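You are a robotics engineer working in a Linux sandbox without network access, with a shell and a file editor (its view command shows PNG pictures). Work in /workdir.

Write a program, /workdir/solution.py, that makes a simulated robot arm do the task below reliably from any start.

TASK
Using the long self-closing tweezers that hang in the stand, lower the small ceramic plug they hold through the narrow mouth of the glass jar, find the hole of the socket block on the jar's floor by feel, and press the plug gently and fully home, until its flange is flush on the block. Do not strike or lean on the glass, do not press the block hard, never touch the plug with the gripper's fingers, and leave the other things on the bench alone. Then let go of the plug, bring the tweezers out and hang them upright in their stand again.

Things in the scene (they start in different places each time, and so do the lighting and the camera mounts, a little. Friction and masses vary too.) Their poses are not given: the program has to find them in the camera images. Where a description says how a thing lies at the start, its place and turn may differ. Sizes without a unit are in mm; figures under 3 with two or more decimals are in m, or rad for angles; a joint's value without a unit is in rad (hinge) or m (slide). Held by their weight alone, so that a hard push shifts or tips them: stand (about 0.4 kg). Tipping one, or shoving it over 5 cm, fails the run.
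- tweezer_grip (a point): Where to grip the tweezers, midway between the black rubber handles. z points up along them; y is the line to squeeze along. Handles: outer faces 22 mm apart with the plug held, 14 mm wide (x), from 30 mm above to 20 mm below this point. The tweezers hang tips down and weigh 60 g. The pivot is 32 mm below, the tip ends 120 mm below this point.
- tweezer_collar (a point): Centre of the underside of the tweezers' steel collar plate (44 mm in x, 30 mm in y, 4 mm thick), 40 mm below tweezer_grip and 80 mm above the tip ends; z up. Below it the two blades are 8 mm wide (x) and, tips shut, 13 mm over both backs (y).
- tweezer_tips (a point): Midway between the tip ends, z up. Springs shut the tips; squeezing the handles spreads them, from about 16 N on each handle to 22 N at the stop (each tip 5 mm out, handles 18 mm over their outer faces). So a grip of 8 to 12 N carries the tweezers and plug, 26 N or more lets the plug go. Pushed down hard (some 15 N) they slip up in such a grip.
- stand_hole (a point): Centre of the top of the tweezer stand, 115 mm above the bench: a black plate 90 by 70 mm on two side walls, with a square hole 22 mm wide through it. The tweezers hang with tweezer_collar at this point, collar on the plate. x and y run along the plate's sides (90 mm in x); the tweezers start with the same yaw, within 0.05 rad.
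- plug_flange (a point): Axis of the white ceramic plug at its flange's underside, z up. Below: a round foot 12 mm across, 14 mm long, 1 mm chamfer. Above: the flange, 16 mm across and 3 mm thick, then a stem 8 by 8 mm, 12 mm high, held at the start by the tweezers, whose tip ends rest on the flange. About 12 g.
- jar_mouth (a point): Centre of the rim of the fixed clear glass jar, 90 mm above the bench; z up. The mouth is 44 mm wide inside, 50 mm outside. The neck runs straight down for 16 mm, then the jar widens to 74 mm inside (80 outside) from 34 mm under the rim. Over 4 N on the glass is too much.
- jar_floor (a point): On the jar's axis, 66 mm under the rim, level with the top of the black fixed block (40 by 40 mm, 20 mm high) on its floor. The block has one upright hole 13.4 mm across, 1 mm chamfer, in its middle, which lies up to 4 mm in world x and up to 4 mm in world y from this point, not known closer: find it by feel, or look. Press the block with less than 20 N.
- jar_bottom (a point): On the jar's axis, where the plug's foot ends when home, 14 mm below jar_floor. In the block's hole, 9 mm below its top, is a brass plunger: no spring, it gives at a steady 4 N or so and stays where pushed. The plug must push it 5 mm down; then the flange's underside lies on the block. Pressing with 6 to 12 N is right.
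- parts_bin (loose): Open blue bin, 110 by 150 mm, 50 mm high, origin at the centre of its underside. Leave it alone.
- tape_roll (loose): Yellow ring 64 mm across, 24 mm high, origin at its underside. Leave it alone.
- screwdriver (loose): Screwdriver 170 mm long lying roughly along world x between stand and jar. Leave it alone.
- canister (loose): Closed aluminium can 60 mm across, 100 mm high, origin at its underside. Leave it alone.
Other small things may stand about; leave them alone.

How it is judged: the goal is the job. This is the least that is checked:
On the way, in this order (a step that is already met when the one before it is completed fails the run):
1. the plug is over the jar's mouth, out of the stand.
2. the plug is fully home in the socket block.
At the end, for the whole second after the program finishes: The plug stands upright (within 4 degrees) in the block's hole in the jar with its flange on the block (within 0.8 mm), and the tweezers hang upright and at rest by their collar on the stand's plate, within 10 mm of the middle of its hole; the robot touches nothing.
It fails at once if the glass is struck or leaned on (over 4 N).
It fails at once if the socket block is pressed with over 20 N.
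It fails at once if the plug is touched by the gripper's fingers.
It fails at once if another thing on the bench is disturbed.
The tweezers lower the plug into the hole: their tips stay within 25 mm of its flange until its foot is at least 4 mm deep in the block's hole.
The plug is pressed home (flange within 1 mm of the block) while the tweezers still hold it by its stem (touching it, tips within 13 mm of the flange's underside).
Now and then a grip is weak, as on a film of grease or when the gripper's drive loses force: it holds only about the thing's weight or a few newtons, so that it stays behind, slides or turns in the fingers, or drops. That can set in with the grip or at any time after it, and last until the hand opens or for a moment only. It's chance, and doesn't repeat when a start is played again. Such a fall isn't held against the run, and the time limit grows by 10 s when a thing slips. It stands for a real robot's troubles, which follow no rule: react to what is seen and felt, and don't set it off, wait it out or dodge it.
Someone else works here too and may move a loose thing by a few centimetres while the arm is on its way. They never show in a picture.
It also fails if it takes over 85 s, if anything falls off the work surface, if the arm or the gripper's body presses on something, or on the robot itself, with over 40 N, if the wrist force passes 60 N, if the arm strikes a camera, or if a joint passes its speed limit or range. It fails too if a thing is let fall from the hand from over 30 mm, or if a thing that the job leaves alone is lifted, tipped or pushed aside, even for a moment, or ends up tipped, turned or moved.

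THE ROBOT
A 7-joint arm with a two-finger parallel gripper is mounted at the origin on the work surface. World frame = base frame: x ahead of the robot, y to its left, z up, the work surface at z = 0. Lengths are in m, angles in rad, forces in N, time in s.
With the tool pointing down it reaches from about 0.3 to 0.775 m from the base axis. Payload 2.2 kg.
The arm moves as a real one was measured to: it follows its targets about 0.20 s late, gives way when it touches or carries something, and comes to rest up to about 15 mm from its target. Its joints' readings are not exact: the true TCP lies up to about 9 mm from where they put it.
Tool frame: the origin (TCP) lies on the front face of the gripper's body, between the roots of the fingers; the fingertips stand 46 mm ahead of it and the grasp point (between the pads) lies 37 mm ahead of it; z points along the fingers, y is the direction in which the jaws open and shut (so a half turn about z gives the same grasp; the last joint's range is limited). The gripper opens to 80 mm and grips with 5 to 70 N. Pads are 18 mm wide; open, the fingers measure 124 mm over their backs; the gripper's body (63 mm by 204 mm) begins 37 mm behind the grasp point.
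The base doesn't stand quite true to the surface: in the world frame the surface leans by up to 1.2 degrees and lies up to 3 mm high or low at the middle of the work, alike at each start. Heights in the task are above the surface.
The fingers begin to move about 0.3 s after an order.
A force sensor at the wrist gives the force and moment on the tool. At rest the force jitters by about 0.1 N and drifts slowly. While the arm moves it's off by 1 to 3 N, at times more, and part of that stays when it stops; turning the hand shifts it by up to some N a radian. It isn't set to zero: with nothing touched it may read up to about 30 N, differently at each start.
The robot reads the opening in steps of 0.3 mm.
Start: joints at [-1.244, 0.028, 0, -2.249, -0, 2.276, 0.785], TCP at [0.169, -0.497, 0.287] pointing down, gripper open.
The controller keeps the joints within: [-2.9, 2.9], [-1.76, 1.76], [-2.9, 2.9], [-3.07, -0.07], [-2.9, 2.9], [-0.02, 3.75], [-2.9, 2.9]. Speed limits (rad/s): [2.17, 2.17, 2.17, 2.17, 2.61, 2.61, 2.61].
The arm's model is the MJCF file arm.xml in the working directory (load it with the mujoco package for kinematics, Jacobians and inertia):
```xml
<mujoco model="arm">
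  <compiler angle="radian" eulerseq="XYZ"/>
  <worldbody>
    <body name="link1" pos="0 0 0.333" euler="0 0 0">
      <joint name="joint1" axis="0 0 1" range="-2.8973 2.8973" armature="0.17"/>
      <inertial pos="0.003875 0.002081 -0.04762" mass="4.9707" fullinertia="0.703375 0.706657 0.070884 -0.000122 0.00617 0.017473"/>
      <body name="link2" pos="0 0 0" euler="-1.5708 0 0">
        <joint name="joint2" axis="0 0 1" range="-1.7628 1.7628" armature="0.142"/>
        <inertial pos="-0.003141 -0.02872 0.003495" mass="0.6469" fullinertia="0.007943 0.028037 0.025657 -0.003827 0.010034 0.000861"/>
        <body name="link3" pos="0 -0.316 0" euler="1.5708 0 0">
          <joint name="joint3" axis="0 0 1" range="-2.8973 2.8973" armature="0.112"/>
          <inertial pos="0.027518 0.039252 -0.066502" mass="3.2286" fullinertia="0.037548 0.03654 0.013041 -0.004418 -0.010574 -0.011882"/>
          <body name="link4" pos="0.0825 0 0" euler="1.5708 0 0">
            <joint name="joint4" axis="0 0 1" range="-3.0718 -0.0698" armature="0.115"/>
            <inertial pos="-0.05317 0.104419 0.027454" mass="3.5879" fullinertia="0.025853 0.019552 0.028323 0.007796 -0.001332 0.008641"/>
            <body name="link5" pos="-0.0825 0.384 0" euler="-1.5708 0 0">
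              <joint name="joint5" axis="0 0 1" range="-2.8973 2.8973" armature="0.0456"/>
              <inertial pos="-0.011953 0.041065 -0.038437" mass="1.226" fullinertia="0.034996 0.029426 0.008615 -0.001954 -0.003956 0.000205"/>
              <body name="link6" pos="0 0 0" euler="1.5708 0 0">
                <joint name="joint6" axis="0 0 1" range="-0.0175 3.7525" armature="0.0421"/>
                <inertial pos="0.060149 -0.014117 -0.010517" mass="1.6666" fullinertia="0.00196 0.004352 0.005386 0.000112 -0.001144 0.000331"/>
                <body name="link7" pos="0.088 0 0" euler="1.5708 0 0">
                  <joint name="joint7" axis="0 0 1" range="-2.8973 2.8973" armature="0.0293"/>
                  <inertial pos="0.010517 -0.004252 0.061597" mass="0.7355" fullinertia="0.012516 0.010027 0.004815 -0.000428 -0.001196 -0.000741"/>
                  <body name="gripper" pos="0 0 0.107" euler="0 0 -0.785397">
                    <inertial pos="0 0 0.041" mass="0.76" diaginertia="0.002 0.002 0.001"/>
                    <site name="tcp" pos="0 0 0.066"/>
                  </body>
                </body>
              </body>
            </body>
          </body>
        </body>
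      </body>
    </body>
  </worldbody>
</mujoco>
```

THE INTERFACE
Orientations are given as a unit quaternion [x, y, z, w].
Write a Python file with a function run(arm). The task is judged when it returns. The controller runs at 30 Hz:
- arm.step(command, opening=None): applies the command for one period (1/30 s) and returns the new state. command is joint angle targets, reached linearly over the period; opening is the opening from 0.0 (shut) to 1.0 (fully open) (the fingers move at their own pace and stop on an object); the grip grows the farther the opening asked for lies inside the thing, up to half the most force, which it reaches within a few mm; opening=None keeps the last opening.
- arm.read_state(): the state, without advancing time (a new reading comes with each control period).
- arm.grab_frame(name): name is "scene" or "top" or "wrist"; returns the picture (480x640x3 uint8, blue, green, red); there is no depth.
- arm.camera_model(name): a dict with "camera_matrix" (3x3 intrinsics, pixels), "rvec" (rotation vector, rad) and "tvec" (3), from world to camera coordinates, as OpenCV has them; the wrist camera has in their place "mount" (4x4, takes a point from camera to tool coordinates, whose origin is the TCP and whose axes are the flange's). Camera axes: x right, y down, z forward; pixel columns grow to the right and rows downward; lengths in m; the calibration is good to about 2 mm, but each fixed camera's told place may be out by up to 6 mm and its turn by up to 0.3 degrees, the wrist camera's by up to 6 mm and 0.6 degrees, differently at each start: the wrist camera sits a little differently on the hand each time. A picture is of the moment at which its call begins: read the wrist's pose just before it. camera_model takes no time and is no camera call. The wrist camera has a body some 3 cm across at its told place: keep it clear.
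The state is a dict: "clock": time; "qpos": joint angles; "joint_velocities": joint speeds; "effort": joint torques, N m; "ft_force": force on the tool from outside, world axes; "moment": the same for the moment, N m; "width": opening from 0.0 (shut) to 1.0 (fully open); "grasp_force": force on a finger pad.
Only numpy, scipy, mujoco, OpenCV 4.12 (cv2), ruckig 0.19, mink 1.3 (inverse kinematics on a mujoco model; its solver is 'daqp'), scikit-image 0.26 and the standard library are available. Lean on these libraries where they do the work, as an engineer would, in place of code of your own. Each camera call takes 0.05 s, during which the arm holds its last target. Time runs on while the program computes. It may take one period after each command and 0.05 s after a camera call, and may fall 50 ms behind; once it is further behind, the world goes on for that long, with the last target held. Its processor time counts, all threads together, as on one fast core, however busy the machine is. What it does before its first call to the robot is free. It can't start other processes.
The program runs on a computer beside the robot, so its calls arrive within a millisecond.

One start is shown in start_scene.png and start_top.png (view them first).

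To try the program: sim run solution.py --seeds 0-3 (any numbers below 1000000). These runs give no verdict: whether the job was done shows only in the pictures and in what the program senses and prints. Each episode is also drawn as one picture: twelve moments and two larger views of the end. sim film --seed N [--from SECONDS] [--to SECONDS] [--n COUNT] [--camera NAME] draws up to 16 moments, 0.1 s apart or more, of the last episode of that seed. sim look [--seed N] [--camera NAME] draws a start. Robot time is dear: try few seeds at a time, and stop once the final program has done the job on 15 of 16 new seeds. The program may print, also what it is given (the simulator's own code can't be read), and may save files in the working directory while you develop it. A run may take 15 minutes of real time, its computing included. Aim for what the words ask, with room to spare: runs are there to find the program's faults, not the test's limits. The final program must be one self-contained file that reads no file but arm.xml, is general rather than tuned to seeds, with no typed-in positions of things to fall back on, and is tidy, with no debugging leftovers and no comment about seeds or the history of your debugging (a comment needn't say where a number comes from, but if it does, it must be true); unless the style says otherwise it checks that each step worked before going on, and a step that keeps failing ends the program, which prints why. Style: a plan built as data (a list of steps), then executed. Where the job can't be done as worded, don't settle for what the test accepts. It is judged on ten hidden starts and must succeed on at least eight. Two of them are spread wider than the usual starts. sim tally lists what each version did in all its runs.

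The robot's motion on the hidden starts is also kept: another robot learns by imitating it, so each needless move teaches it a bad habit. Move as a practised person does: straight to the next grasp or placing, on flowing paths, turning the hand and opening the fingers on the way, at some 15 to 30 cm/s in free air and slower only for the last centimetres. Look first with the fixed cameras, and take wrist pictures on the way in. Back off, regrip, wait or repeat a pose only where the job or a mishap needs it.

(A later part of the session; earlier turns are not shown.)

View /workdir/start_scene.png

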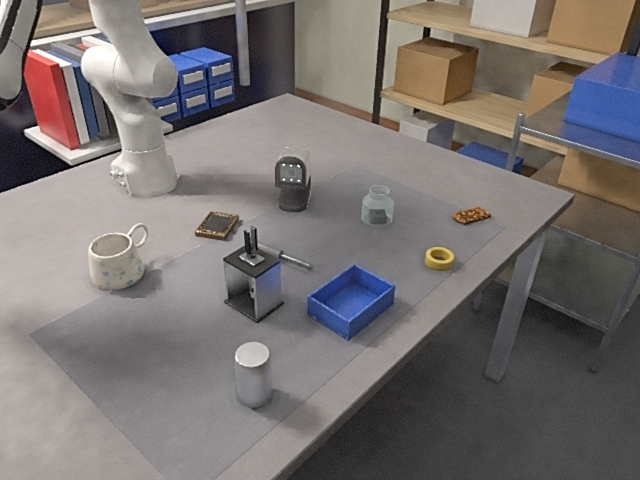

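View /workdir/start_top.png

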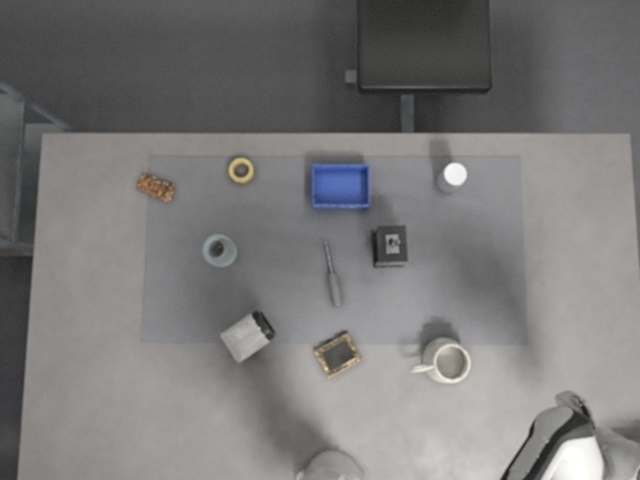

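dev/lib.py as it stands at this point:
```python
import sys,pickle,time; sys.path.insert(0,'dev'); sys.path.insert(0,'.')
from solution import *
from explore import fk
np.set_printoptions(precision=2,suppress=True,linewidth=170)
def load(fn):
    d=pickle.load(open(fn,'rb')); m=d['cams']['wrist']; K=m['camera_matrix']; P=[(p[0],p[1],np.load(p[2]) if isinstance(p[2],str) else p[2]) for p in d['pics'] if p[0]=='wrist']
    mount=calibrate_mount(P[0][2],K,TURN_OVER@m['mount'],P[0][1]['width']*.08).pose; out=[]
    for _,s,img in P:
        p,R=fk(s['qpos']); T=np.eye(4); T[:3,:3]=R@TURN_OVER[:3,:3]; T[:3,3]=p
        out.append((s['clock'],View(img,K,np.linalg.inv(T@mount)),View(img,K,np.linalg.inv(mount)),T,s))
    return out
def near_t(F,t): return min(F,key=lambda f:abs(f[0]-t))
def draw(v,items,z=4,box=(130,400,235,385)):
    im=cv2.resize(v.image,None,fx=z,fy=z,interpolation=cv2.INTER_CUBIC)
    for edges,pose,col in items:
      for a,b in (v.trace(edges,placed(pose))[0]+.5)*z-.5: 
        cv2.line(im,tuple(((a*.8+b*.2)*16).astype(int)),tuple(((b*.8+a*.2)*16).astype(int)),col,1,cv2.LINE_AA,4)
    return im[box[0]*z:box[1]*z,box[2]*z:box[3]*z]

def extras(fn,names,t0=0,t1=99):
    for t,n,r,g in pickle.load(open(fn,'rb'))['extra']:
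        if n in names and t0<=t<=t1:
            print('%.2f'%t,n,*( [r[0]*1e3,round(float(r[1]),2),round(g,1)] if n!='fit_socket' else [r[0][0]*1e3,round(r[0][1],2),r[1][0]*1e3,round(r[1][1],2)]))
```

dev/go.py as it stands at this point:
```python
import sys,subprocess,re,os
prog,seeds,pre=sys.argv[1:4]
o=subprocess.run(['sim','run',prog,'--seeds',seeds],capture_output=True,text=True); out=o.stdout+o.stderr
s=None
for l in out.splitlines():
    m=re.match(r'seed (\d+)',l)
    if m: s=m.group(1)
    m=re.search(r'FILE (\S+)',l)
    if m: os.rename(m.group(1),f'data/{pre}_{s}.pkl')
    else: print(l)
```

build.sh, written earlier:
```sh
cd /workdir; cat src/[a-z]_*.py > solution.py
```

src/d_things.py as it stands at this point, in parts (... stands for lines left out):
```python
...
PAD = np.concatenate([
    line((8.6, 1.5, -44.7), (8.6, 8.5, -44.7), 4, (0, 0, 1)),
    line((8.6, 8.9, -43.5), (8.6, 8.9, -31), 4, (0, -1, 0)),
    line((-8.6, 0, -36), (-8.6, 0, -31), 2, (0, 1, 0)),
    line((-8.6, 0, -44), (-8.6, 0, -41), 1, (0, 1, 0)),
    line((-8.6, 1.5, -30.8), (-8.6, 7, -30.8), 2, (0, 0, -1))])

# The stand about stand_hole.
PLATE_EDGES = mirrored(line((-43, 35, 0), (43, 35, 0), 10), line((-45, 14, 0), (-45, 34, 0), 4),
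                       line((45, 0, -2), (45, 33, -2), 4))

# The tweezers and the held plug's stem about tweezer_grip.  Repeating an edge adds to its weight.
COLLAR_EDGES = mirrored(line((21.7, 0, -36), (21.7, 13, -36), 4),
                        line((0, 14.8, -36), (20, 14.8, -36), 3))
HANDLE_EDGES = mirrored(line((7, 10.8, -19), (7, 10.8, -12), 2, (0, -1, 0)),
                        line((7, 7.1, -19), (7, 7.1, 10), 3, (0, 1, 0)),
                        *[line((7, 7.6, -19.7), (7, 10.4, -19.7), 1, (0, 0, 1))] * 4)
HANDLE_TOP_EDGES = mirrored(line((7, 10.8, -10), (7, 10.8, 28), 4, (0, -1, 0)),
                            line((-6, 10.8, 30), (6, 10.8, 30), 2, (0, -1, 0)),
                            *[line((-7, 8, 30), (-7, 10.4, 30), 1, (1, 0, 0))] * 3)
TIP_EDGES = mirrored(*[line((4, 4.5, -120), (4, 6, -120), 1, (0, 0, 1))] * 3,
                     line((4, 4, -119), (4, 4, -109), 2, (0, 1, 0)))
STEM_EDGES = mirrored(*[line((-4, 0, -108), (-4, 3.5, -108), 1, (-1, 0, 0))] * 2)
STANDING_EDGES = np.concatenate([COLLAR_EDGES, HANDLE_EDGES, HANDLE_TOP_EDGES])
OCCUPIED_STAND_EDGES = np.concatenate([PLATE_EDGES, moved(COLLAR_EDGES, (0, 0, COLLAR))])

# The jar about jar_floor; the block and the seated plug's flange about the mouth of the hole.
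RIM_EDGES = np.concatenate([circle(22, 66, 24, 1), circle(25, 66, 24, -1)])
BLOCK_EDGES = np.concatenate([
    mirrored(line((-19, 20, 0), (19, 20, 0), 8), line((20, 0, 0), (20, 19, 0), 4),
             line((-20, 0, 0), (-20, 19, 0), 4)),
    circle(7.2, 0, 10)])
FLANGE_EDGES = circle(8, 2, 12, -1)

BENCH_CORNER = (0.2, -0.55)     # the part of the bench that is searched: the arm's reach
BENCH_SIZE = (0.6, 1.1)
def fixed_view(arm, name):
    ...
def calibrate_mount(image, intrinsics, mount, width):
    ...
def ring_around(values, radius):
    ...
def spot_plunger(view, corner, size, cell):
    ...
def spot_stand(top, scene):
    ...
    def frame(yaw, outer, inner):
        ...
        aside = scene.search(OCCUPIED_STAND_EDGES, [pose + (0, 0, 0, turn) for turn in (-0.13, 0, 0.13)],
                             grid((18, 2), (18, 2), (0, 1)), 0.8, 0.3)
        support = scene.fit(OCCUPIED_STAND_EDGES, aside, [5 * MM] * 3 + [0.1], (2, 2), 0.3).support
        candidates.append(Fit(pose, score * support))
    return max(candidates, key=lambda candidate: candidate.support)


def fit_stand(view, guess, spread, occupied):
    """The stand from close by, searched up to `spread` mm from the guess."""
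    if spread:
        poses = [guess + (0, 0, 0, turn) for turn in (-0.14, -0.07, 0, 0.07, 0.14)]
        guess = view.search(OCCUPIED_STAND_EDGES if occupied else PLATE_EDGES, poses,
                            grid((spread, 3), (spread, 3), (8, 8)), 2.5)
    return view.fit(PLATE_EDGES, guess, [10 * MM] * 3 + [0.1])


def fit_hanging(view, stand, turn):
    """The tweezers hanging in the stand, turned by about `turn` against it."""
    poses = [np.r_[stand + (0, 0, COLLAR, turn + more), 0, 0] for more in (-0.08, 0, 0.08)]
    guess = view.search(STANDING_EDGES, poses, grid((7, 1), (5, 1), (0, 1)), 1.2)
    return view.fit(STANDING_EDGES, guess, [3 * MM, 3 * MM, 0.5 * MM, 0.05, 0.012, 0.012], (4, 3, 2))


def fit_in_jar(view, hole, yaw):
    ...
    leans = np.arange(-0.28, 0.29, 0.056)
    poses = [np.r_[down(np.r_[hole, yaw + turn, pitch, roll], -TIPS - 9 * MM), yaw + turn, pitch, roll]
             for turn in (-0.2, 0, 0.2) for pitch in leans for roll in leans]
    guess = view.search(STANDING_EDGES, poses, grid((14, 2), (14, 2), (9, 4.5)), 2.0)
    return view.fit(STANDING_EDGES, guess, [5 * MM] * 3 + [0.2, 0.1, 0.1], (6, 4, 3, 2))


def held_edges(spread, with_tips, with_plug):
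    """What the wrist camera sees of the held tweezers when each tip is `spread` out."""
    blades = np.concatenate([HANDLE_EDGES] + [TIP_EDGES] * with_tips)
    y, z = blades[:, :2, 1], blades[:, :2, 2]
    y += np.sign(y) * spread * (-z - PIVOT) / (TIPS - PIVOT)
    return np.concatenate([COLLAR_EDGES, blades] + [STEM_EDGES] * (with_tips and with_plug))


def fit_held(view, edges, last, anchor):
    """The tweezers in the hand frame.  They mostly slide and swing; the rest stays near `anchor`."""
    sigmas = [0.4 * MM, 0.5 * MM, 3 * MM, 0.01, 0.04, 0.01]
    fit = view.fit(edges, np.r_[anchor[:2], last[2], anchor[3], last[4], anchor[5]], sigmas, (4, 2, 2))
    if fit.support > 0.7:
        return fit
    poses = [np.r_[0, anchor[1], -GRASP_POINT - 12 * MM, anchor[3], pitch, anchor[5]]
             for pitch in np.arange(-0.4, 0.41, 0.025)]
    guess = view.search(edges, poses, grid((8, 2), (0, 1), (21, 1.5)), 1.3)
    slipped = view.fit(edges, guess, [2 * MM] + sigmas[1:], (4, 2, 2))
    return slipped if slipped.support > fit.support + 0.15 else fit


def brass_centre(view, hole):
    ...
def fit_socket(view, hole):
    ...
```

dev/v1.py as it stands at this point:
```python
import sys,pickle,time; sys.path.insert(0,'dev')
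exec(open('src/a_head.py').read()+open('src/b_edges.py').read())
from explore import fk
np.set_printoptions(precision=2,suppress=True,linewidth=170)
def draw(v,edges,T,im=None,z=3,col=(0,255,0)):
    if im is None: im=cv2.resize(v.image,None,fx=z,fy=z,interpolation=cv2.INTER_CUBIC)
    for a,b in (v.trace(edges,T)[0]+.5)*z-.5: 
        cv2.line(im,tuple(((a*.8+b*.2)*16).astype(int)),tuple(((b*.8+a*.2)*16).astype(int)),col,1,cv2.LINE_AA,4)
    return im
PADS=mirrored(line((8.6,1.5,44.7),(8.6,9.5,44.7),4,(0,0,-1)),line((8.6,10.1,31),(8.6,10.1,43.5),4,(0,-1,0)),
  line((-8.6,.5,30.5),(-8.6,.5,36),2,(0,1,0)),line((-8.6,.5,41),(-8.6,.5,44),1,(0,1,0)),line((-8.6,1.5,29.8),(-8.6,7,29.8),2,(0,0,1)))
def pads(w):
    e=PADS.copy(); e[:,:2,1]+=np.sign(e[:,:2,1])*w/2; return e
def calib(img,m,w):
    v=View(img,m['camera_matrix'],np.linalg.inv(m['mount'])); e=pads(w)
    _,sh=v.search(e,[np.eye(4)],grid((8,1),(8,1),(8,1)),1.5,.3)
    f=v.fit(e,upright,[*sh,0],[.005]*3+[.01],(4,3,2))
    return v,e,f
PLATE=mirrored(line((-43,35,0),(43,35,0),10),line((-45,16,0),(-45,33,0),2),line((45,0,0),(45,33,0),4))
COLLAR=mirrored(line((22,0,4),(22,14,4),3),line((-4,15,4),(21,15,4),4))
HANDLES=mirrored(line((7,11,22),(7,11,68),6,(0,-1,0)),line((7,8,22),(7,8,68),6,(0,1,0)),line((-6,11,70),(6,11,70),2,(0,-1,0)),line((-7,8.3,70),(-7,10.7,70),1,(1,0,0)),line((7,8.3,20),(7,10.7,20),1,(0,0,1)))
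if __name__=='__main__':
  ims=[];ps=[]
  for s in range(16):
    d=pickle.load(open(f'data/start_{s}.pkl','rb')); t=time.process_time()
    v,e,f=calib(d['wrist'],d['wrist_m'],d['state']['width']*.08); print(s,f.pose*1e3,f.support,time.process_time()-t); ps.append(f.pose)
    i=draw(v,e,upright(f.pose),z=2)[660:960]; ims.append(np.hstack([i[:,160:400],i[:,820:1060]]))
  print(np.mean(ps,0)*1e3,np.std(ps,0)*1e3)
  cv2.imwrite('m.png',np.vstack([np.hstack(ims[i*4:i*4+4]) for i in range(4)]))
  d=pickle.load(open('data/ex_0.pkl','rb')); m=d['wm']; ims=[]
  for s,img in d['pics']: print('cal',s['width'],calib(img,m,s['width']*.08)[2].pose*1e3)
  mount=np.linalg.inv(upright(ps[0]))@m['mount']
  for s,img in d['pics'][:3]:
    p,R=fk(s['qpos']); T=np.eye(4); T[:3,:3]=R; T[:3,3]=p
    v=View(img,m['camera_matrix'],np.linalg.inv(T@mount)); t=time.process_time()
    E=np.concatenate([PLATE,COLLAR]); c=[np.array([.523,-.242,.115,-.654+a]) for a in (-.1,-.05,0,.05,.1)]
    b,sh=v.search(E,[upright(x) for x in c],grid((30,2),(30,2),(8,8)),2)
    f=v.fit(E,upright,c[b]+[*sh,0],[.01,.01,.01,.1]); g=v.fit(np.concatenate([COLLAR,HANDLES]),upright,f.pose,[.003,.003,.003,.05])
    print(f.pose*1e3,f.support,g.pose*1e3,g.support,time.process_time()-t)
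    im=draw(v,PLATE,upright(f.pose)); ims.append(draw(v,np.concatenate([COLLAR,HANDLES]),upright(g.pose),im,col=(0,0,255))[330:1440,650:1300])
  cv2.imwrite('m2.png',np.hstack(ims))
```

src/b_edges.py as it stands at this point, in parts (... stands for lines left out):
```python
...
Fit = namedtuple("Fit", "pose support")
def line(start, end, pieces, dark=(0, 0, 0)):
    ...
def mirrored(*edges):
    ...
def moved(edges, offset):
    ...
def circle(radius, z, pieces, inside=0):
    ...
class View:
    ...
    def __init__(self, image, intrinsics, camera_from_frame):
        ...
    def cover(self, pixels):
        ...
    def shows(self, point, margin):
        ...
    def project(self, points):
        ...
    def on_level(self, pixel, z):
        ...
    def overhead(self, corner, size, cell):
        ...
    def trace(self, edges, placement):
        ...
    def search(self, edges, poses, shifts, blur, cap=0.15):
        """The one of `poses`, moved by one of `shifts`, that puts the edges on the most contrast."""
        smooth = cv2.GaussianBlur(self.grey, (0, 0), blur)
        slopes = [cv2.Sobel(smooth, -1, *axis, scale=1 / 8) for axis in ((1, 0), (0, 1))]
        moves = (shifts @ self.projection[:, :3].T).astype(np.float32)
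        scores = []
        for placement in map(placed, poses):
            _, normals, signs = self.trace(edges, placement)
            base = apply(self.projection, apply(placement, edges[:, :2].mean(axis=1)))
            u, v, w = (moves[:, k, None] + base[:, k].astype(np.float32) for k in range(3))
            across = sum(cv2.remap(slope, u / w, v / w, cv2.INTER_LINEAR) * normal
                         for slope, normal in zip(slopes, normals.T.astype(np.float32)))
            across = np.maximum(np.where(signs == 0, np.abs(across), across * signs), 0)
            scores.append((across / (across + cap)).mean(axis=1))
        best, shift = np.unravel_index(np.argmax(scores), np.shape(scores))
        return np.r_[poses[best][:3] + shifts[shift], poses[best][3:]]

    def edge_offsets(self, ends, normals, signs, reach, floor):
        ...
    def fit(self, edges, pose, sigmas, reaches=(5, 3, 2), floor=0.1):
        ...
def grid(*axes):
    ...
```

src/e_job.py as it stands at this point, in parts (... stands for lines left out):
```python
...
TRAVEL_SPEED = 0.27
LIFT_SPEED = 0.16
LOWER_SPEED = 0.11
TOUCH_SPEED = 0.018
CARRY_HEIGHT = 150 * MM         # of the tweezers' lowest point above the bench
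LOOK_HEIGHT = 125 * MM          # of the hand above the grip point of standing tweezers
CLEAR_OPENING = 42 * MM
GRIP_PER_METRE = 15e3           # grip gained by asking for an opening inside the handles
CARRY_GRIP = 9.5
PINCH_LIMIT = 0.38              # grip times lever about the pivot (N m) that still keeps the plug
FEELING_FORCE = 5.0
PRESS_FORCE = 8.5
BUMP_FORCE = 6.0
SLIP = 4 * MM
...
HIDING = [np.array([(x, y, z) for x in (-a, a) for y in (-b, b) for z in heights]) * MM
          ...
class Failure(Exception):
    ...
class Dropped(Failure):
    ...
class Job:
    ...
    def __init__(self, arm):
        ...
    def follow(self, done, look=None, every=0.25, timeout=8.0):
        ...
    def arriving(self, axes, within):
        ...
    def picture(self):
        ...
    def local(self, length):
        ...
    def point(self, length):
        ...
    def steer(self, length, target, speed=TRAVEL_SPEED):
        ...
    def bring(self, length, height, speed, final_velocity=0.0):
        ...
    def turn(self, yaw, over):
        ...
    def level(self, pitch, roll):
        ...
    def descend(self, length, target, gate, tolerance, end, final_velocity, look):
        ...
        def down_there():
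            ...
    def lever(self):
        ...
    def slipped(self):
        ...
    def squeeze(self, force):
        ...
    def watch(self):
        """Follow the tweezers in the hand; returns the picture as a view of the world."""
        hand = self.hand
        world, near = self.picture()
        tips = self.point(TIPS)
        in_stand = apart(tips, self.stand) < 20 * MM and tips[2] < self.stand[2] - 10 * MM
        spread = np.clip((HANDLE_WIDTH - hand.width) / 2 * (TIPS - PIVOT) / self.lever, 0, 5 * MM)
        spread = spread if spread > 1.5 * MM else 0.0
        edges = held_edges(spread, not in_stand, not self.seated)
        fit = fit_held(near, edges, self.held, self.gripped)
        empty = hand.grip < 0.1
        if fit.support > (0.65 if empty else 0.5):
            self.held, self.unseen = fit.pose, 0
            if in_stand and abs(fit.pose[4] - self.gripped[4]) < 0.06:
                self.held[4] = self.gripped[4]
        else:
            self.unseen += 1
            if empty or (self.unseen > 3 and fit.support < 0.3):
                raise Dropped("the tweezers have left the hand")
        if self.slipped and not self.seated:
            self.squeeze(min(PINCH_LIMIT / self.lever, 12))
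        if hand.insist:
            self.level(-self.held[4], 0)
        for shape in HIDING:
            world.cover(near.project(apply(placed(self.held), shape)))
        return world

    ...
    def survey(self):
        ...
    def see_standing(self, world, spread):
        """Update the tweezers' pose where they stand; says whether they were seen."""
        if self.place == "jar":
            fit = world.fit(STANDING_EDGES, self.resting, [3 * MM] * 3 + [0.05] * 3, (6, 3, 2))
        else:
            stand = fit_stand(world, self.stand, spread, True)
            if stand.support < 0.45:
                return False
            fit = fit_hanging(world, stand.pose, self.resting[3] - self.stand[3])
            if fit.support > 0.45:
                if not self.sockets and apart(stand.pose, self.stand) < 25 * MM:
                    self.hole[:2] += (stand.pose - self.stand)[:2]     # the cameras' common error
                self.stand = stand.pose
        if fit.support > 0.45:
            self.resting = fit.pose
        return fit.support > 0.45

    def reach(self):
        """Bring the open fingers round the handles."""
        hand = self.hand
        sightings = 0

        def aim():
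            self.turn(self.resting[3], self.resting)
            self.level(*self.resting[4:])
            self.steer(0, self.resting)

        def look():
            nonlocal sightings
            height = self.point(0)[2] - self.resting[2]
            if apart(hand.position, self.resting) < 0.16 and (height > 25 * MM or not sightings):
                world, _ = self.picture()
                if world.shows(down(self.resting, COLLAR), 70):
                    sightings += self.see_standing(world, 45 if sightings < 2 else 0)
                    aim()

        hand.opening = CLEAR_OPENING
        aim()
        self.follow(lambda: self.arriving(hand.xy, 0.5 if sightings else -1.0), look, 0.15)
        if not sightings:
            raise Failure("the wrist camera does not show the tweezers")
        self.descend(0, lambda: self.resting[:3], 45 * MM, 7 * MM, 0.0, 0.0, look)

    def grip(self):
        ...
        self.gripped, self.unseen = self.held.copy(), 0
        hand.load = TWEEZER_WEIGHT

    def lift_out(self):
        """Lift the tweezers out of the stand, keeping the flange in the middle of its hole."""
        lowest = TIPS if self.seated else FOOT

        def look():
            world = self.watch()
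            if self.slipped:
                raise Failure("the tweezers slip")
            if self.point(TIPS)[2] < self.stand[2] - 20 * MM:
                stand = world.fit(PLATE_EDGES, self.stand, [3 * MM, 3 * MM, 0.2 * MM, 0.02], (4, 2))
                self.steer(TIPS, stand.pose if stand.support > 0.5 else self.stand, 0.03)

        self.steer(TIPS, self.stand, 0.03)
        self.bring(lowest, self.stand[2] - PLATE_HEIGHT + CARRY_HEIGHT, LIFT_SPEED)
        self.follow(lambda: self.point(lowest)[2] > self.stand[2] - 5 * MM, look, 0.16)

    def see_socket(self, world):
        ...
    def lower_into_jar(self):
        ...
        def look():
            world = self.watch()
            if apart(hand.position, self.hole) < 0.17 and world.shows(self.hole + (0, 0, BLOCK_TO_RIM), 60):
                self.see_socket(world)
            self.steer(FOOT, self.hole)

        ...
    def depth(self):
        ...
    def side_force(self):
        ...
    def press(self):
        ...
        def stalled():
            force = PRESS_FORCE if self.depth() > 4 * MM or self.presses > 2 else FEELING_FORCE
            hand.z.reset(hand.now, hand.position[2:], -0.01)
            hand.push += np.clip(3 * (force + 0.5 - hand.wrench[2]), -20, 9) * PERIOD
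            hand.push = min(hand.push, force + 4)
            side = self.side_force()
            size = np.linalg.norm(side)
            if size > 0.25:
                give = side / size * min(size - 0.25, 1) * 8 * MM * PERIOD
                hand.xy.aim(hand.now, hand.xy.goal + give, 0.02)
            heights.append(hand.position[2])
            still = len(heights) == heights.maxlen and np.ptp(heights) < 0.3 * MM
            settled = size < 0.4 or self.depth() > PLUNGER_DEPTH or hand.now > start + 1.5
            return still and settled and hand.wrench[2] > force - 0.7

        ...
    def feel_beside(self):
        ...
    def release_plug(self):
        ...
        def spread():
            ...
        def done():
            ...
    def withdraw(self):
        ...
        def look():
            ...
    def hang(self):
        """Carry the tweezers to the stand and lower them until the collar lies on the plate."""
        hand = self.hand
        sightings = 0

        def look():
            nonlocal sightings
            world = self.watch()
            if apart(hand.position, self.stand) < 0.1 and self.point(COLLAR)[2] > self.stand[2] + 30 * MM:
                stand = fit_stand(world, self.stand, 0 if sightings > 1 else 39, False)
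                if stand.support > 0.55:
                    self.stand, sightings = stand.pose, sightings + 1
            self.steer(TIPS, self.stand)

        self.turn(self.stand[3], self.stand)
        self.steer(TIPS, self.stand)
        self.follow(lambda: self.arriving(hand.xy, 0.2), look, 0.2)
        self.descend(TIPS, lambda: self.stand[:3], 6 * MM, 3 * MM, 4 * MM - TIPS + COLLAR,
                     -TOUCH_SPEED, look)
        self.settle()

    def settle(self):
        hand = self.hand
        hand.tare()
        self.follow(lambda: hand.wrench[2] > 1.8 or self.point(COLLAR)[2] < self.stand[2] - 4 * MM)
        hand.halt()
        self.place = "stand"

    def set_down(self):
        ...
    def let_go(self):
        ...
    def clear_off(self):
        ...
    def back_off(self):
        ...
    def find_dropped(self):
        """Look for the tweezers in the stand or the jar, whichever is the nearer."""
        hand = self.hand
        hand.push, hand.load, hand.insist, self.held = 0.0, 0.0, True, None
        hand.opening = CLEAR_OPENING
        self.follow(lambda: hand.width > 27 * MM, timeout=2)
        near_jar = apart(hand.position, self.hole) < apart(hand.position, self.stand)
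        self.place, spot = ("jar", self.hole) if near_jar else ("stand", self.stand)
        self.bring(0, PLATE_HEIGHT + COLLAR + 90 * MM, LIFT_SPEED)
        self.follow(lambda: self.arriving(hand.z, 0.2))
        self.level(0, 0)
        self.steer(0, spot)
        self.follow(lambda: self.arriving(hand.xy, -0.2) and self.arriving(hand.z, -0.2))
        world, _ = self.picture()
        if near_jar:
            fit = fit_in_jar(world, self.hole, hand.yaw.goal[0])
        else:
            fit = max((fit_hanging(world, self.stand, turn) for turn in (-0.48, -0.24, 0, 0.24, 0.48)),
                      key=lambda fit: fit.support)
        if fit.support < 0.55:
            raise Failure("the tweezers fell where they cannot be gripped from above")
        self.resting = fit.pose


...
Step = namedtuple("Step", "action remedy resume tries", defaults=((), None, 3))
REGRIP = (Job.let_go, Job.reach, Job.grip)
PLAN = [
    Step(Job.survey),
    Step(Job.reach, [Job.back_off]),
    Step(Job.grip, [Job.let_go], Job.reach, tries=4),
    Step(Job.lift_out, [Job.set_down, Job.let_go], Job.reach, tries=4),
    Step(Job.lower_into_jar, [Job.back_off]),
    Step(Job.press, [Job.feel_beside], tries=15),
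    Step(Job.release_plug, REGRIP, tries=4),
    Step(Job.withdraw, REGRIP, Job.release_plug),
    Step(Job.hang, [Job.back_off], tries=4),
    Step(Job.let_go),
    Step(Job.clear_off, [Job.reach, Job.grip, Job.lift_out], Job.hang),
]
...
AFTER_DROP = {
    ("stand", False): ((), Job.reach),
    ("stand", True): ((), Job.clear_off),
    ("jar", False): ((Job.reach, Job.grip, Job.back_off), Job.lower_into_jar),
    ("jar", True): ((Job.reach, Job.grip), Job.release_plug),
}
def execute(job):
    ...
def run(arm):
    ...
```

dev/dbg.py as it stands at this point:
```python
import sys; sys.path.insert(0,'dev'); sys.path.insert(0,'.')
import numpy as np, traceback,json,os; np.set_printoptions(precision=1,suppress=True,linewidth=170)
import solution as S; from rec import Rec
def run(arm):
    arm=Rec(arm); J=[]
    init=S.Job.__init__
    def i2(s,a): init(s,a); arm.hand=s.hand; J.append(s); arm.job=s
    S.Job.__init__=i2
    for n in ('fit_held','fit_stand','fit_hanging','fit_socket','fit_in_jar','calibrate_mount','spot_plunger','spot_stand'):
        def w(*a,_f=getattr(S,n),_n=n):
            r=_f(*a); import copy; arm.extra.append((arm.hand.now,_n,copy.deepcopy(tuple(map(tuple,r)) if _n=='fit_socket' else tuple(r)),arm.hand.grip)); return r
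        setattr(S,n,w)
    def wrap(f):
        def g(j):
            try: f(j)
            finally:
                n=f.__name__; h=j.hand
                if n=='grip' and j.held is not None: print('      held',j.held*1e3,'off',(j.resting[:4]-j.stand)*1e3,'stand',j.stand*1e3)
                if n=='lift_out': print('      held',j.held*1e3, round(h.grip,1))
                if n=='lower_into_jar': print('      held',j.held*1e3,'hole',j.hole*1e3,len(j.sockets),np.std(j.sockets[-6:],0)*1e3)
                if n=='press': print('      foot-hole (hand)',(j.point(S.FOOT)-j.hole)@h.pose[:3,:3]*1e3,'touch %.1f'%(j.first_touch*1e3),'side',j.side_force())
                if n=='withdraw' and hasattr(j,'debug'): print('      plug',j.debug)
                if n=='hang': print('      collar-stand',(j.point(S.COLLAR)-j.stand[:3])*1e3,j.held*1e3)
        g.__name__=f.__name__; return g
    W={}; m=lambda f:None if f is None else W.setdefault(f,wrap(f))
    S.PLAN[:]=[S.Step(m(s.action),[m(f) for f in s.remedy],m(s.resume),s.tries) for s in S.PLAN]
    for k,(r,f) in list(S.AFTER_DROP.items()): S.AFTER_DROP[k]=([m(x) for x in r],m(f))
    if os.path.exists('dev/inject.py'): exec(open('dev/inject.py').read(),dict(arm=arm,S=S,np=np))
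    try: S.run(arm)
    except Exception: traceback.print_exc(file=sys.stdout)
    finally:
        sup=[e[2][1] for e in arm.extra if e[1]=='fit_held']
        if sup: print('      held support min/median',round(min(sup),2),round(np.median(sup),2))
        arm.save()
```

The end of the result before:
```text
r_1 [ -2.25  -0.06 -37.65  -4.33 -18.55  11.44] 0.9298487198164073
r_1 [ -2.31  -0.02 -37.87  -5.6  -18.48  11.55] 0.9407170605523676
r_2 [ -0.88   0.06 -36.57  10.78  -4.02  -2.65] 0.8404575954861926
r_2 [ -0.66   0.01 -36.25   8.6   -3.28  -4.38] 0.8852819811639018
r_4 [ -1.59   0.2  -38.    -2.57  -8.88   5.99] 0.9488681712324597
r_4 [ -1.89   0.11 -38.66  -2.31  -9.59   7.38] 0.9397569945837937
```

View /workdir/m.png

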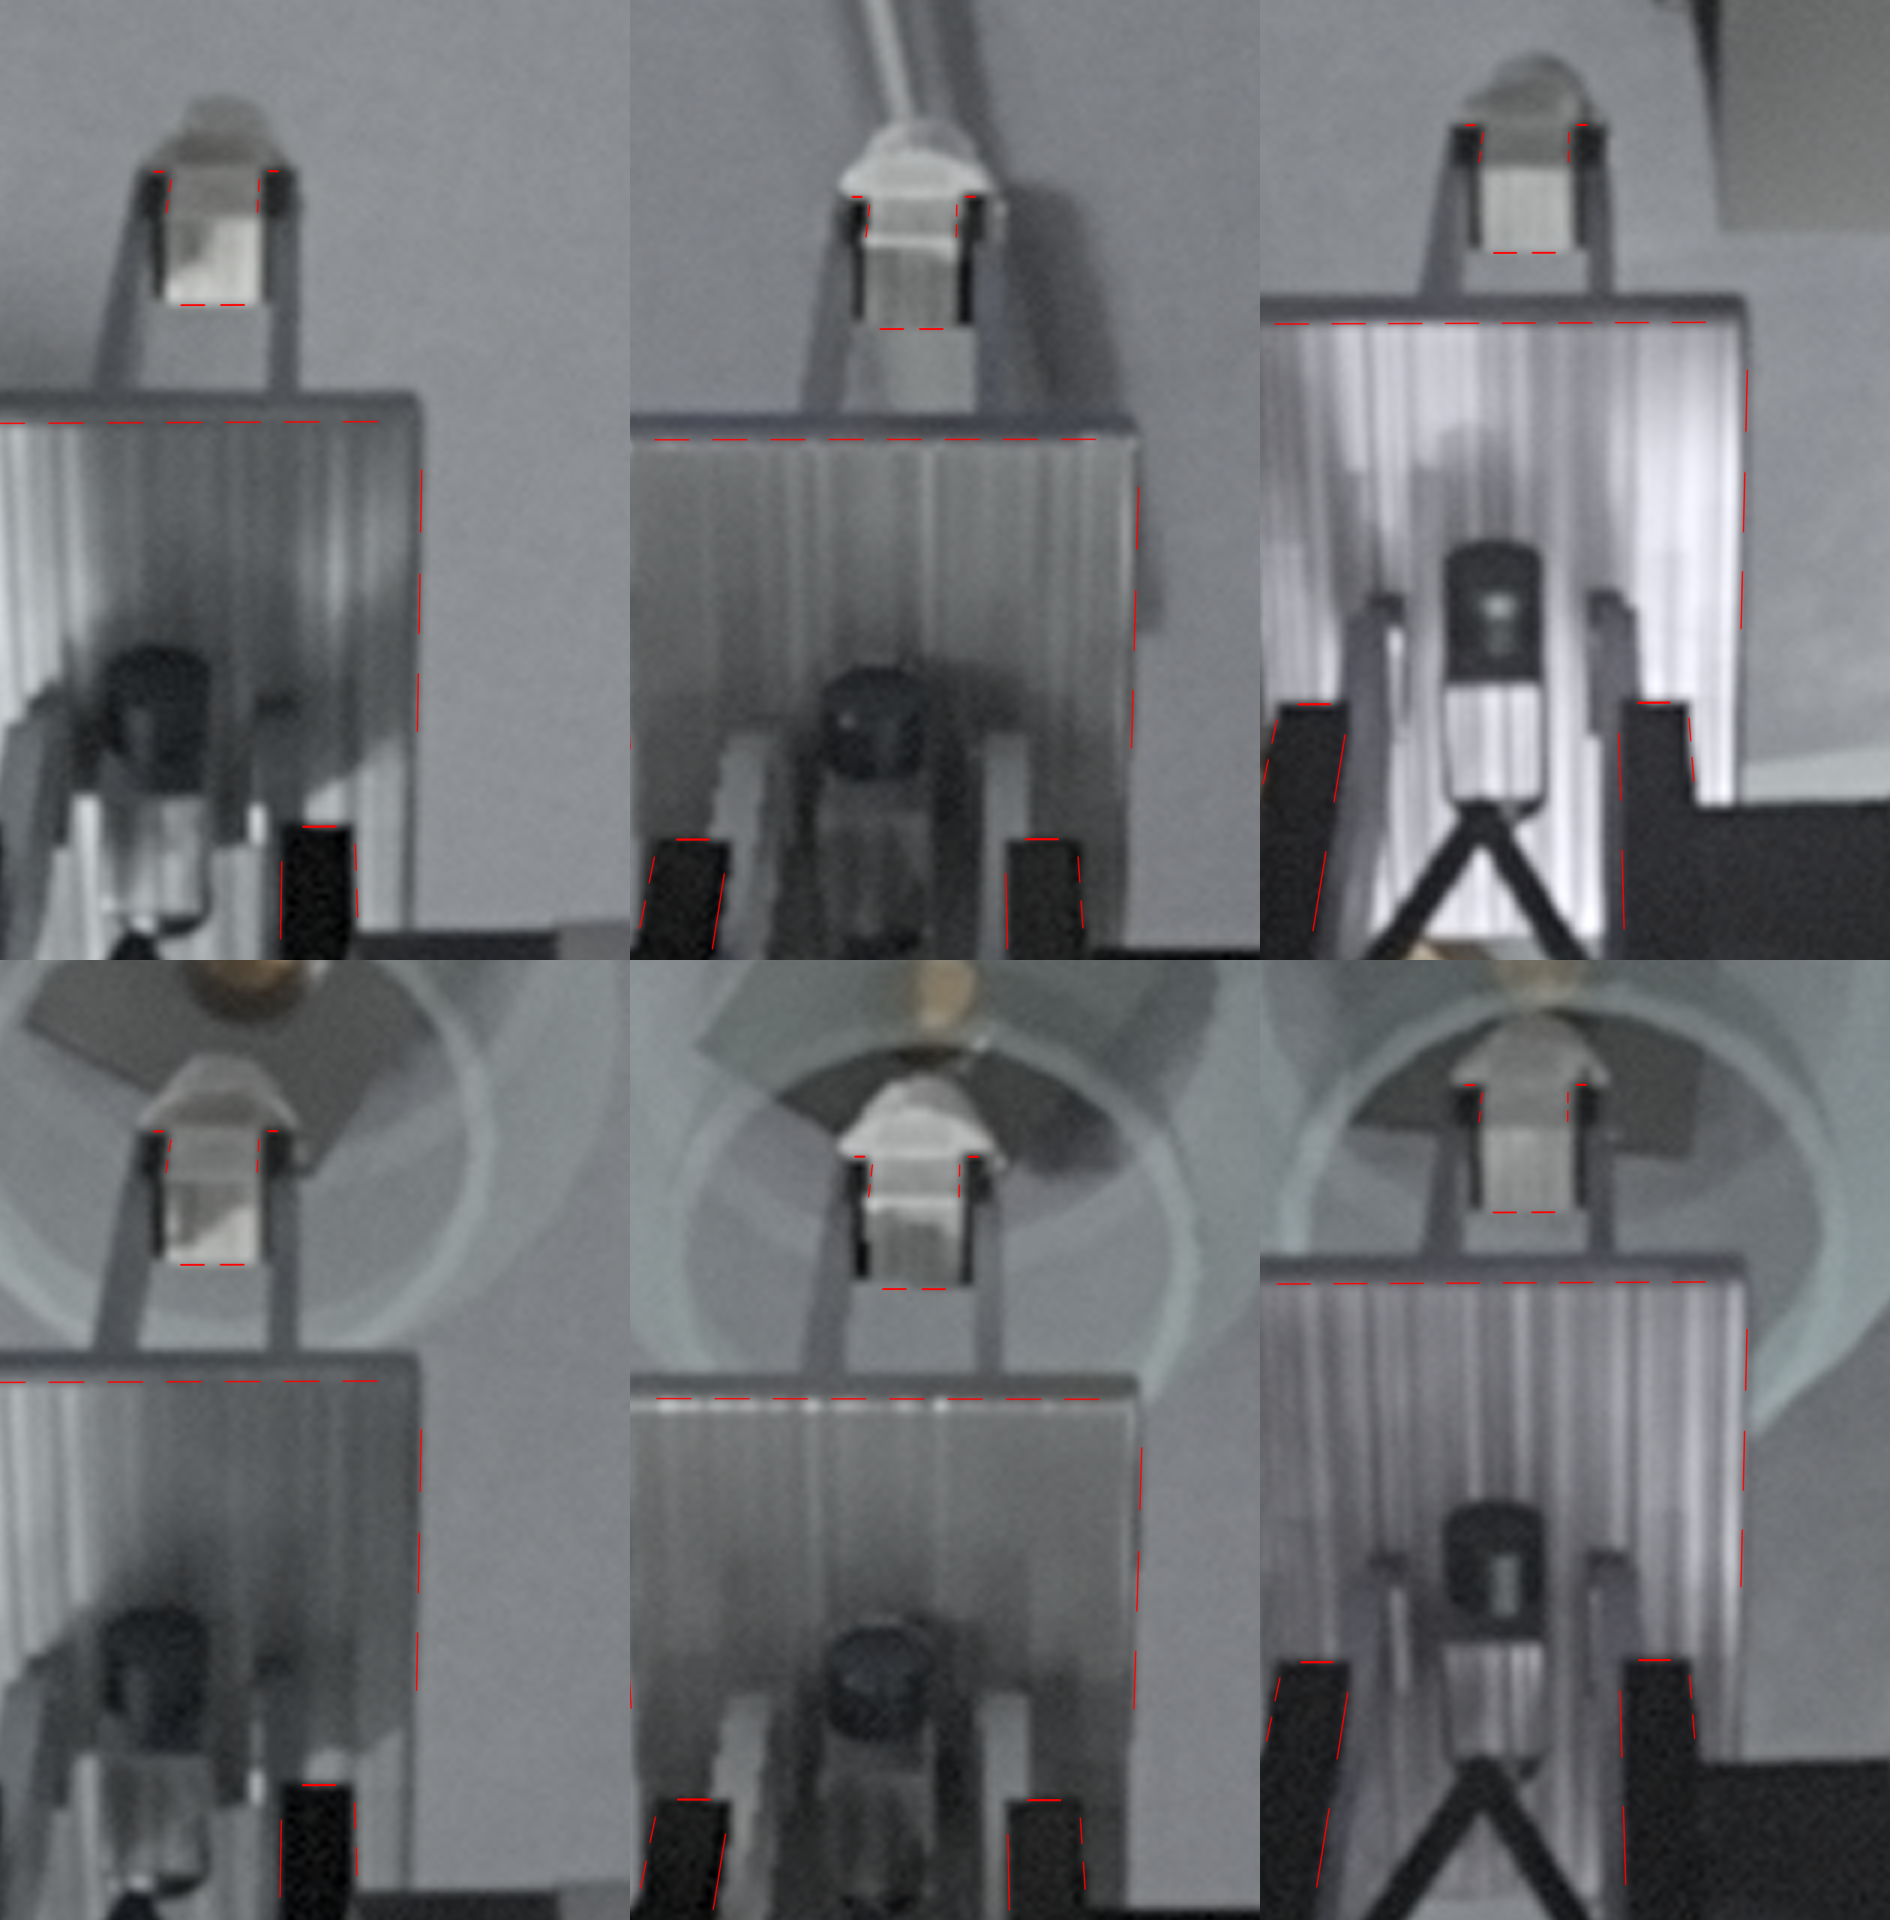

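```bash
cd /workdir; python - <<'E'
s=open('src/d_things.py').read()
s=s.replace('''mirrored(line((21.7, 0, -36), (21.7, 13, -36), 4),
                        line((0, 14.8, -36), (20, 14.8, -36), 3))''','''mirrored(line((21.7, 0, -36), (21.7, 13, -36), 3, (1, 0, 0)),
                        line((0, 14.8, -36), (20, 14.8, -36), 3))''')
s=s.replace('''TIP_EDGES = mirrored(*[line((4, 4.5, -120), (4, 6, -120), 1, (0, 0, 1))] * 3,
                     line((4, 4, -119), (4, 4, -109), 2, (0, 1, 0)))''','''TIP_EDGES = mirrored(*[line((4, 4.5, -120), (4, 6, -120), 1, (0, 0, 1))] * 4,
                     line((4, 4.1, -119), (4, 4.1, -109), 2, (0, 1, 0)),
                     line((4, 4.1, -108), (-3, 4.1, -108), 2, (0, 1, 0)))''')
s=s.replace('''STEM_EDGES = mirrored(*[line((-4, 0, -108), (-4, 3.5, -108), 1, (-1, 0, 0))] * 2)
''','')
s=s.replace("def held_edges(spread, with_tips, with_plug)","def held_edges(spread, with_tips)").replace("np.concatenate([COLLAR_EDGES, blades] + [STEM_EDGES] * (with_tips and with_plug))","np.concatenate([COLLAR_EDGES, blades])")
s=s.replace('''    fit = view.fit(edges, np.r_[anchor[:2], last[2], anchor[3], last[4], anchor[5]], sigmas, (4, 2, 2))
''','''    poses = [np.r_[anchor[:2], last[2], anchor[3], last[4] + swing, last[5]]
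             for swing in np.arange(-0.06, 0.061, 0.015)]
    guess = view.search(edges, poses, grid((0, 1), (0, 1), (3, 0.75)), 1.2)
    fit = view.fit(edges, guess, sigmas, (3, 2, 2))
''').replace("    if fit.support > 0.7:","    if fit.support > 0.75:")
s=s.replace("circle(22, 66, 24, 1), circle(25, 66, 24, -1)","circle(22, 64.5, 24, 1), circle(25, 64.5, 24, -1)").replace("about the mouth of the hole.\n","about the mouth of the hole.\n# The rim's outline is taken half a wall thickness below its top.\n")
s=s.replace("\n# The tweezers and the held plug's stem about","""EMPTY_STAND_EDGES = np.concatenate([PLATE_EDGES, mirrored(
    line((-10, 11.3, 0), (10, 11.3, 0), 3), line((11.3, 0, 0), (11.3, 10, 0), 2))])

# The tweezers about""")
a=s.index("def fit_stand"); b=s.index("def fit_hanging")
s=s[:a]+'''def fit_stand(view, guess, spread):
    """The stand with the tweezers in it, searched up to `spread` mm from the guess."""
    if spread:
        poses = [guess + (0, 0, 0, turn) for turn in (-0.14, -0.07, 0, 0.07, 0.14)]
        guess = view.search(OCCUPIED_STAND_EDGES, poses, grid((spread, 3), (spread, 3), (8, 8)), 2.5)
    return view.fit(PLATE_EDGES, guess, [10 * MM] * 3 + [0.1])


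def fit_empty_stand(view, known):
    """The stand at its known height: where it was, or else where it has been moved to."""
    sigmas = [5 * MM, 5 * MM, 0.1 * MM, 0.03]
    fit = view.fit(EMPTY_STAND_EDGES, known, sigmas, (6, 3, 2))
    if fit.support > 0.6:
        return fit
    poses = [known + (0, 0, 0, turn) for turn in np.arange(-0.21, 0.22, 0.07)]
    guess = view.search(EMPTY_STAND_EDGES, poses, grid((48, 2.5), (48, 2.5), (0, 1)), 2.0)
    shifted = view.fit(EMPTY_STAND_EDGES, guess, sigmas)
    return shifted if shifted.support > fit.support + 0.15 else fit


'''+s[b:]
open('src/d_things.py','w').write(s)
s=open('src/b_edges.py').read()
s=s.replace("        slopes = [cv2.Sobel(smooth, -1, *axis, scale=1 / 8) for axis in ((1, 0), (0, 1))]\n","        slopes = [cv2.Sobel(smooth, -1, *axis, scale=1 / 8) * (1 - self.covered)\n                  for axis in ((1, 0), (0, 1))]\n")
open('src/b_edges.py','w').write(s)
s=open('src/e_job.py').read()
s=s.replace("held_edges(spread, not in_stand, not self.seated)","held_edges(spread, not in_stand)").replace("fit_stand(world, self.stand, spread, True)","fit_stand(world, self.stand, spread)")
s=s.replace('''        sightings = 0

        def look():
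            nonlocal sightings
            world = self.watch()
            if apart(hand.position, self.stand) < 0.1 and self.point(COLLAR)[2] > self.stand[2] + 30 * MM:
                stand = fit_stand(world, self.stand, 0 if sightings > 1 else 39, False)
                if stand.support > 0.55:
                    self.stand, sightings = stand.pose, sightings + 1
''','''
        def look():
            world = self.watch()
            if apart(hand.position, self.stand) < 0.12 and self.point(COLLAR)[2] > self.stand[2] + 30 * MM:
                stand = fit_empty_stand(world, self.stand)
                if stand.support > 0.5:
                    self.stand = stand.pose
''')
s=s.replace('''self.point(COLLAR)[2] < self.stand[2] - 4 * MM)
        hand.halt()
''','''self.point(COLLAR)[2] < self.stand[2] - 14 * MM)
        hand.halt()
        if hand.wrench[2] <= 1.8:
            self.watch()
            if abs(self.point(COLLAR)[2] - self.stand[2]) > SLIP:
                raise Failure("the collar does not meet the plate")
''')
s=s.replace("min(hand.push, force + 4)","min(hand.push, force + 2.5)")
s=s.replace('''        world = self.watch()
        guess = world.search(FLANGE''','''        world, _ = self.picture()
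        guess = world.search(FLANGE''')
open('src/e_job.py','w').write(s)
E
sed -i "s/'fit_stand',/'fit_stand','fit_empty_stand',/" dev/dbg.py; sh dev/build.sh
cat > dev/v8.py <<'E'
from lib import *
for fn,a in (('r_1',[-1.15,0,-37,0,0,0]),('r_2',[-.6,0,-37.1,0,0,0]),('r_4',[-.6,0,-37.3,0,0,0]),('ex2_0',[-.5,0,-37,0,0,0])):
    F=load(f'data/{fn}.pkl'); a=np.array(a)/1e3; h=a.copy(); R=[]; t0=time.process_time()
    z0=min(f[3][2,3] for f in F if f[0]<5.5); S0=[f for f in F if f[4]['grasp_force']>5][0][3][:3,3]
    for t,w,n,T,s in F:
        if s['grasp_force']>5:
            ins=apart(T[:3,3],S0)<.02 and T[2,3]<z0+.07
            sp=np.clip((.022-s['width']*.08)/2*88/32,0,.005); sp*=sp>.0015
            g=fit_held(n,held_edges(sp,not ins),h,a); h=g.pose.copy(); R.append([h[2]*1e3,h[4]*1e3,h[5]*1e3,g.support*100])
            if ins: h[4]=0
    print(fn,(time.process_time()-t0)/len(R)); print(np.round(np.array(R).T).astype(int))
E
python dev/v8.py;  python dev/go.py dev/dbg.py 3 r
```

```text
r_1 0.003987339171428576
[[-36 -36 -37 -36 -36 -36 -37 -37 -37 -37 -37 -37 -37 -37 -37 -37 -37 -37 -37 -37 -37 -37 -37 -37 -37 -37 -37 -37 -37 -37 -36 -37 -37 -37 -36]
 [-46 -34  20 -14 -14 -15 -14 -15 -14 -14 -13 -13 -14 -13 -13 -13 -14 -14 -14 -14  -8 -14   9   7 -15 -13 -12 -13 -13 -13 -12   0  35  21 -17]
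 [ -1   0   3  10   9  10  10  10  11  11  11  10  11  11  11  11  11  11  11  11  12  10  12  13  16  16  11  10  10  10  10   9   8   8   7]
 [ 79  79  88  78  80  75  80  82  82  82  82  87  80  80  82  82  84  86  84  82  76  75  79  79  91  84  87  87  82  82  84  81  79  84  76]]
r_2 0.004555866749999998
[[-36 -36 -36 -36 -36 -36 -36 -36 -36 -36 -36 -36 -36 -36 -36 -36 -36 -36 -36 -36 -36 -36 -36 -36 -36 -37 -36 -36 -36 -36 -36 -36 -36 -36 -36 -36 -36 -36 -36 -36]
 [-20  -7   6  -2  -2  -2  -3  -3  -3  -3  -3  -3  -3  -3  -3  -5  -3  -3  -3  -3  -3  -5   0  -6  -2  41  -6  -3  -2  -3  -3  -4  -3  -2  -5   5 -36   9  -3 -23]
 [ -1   0   3  -2  -3  -3  -3  -3  -3  -3  -3  -3  -3  -3  -4  -5  -4  -5  -5  -5  -5  -5  -6  -3  -5  -4  -4  -5  -5  -5  -5  -6  -6  -6  -5  -4  -6  -1  -2  -3]
 [ 96  96  93  95  95  97  97  99  93  95  99  97  97  97  97  97  97  97  99  97  97  97  99  97  97  73  95  97  97  97  97  97  99  99  99  89  72  96  96 100]]
r_4 0.005624948021739132
[[-37 -37 -37 -37 -37 -37 -37 -37 -37 -37 -37 -37 -37 -37 -37 -37 -37 -37 -37 -37 -38 -38 -37 -37 -37 -37 -37 -38 -37 -37 -37 -37 -37 -37 -37 -37 -37 -37 -37 -37 -37
  -37 -37 -37 -37 -37]
 [  7   9  16  11  -5  -5  -5  -5  -5  -5  -4  -5  -4  -4  -5  -5  -4  -4  -4   3  26  54  -9  -5  -5 -13 -22  21  -7  -7  -5  -5  -5  -5  -5  -5  -5  -6  -7  -6  -8
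   -7  18  21  16  14]
 [ -5  -6  -7  -7   3   3   4   4   4   4   4   4   4   4   4   4   4   4   4   3   4   4   5   3   3   1  -1   5   5  10   8   7   8   8   7   7   7   8   8   9  10
   14  16  17  19  20]
 [ 89  89  89  89  84  89  86  91  89  93  90  82  82  82  80  84  82  82  84  86  84  74  81  93  91  66  67  88  84  73  78  82  73  76  80  80  84  84  88  77  70
   85  98  97  96  96]]
ex2_0 0.00903974711111112
[[ -39  -44  -42  -42  -43  -39  -39  -39  -39]
 [   7 -106   -6   -4   -5    9    9    7    8]
 [  -4    5    5   11   11    9    9    9    9]
 [  81   93   82   91   93   79   77   75   75]]
seed 3: ran (18.62 s, 0.06 s of it while the program computed)
  peaks (forces smoothed over 0.04 s; joint_speed as a share of its limit): {'wrist_N': 8.87, 'joint_speed': 0.4}
  printed:
      0.0 s  survey
      0.2 s  reach
      4.3 s  grip
          held [ -0.9   0.  -36.4   0.   -8.6   0. ] off [-1.4 -1.9 40.3 -6.2] stand [422.2 295.2 119.6 413.5]
      4.9 s  lift_out
          held [ -0.8   0.1 -35.7  -1.  -14.3  11.9] 9.6
      5.7 s  lower_into_jar
          held [ -0.8   0.1 -35.7  -2.5 -15.4  13.2] hole [ 529.1 -190.7   20.9] 8 [0.2 0.  0.9]
      9.4 s  press
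      home: 13.9 mm deep, 5.3 mm after first touch, 9.4 N
          foot-hole (hand) [  0.3   0.2 -13.9] touch 8.6 side [-0.5  0.6]
     11.0 s  release_plug
     11.4 s  withdraw
          plug (Fit(pose=array([ 0.5, -0.2,  0. ]), support=np.float64(0.7443574396473079)), np.float32(5.512352))
     12.1 s  hang
          collar-stand [ 0.2 -1.6  1.1] [ -1.   -0.1 -35.5  -2.3  -8.6  15.8]
     16.2 s  let_go
     16.6 s  clear_off
      hanging 2.3 mm from the middle, leaning 0.7 degrees
    Done: the plug is home and the tweezers hang in their stand.
          held support min/median 0.54 0.79
seed 3 drawn, picture: /workdir/pics/film_26_3.png
1 run
```

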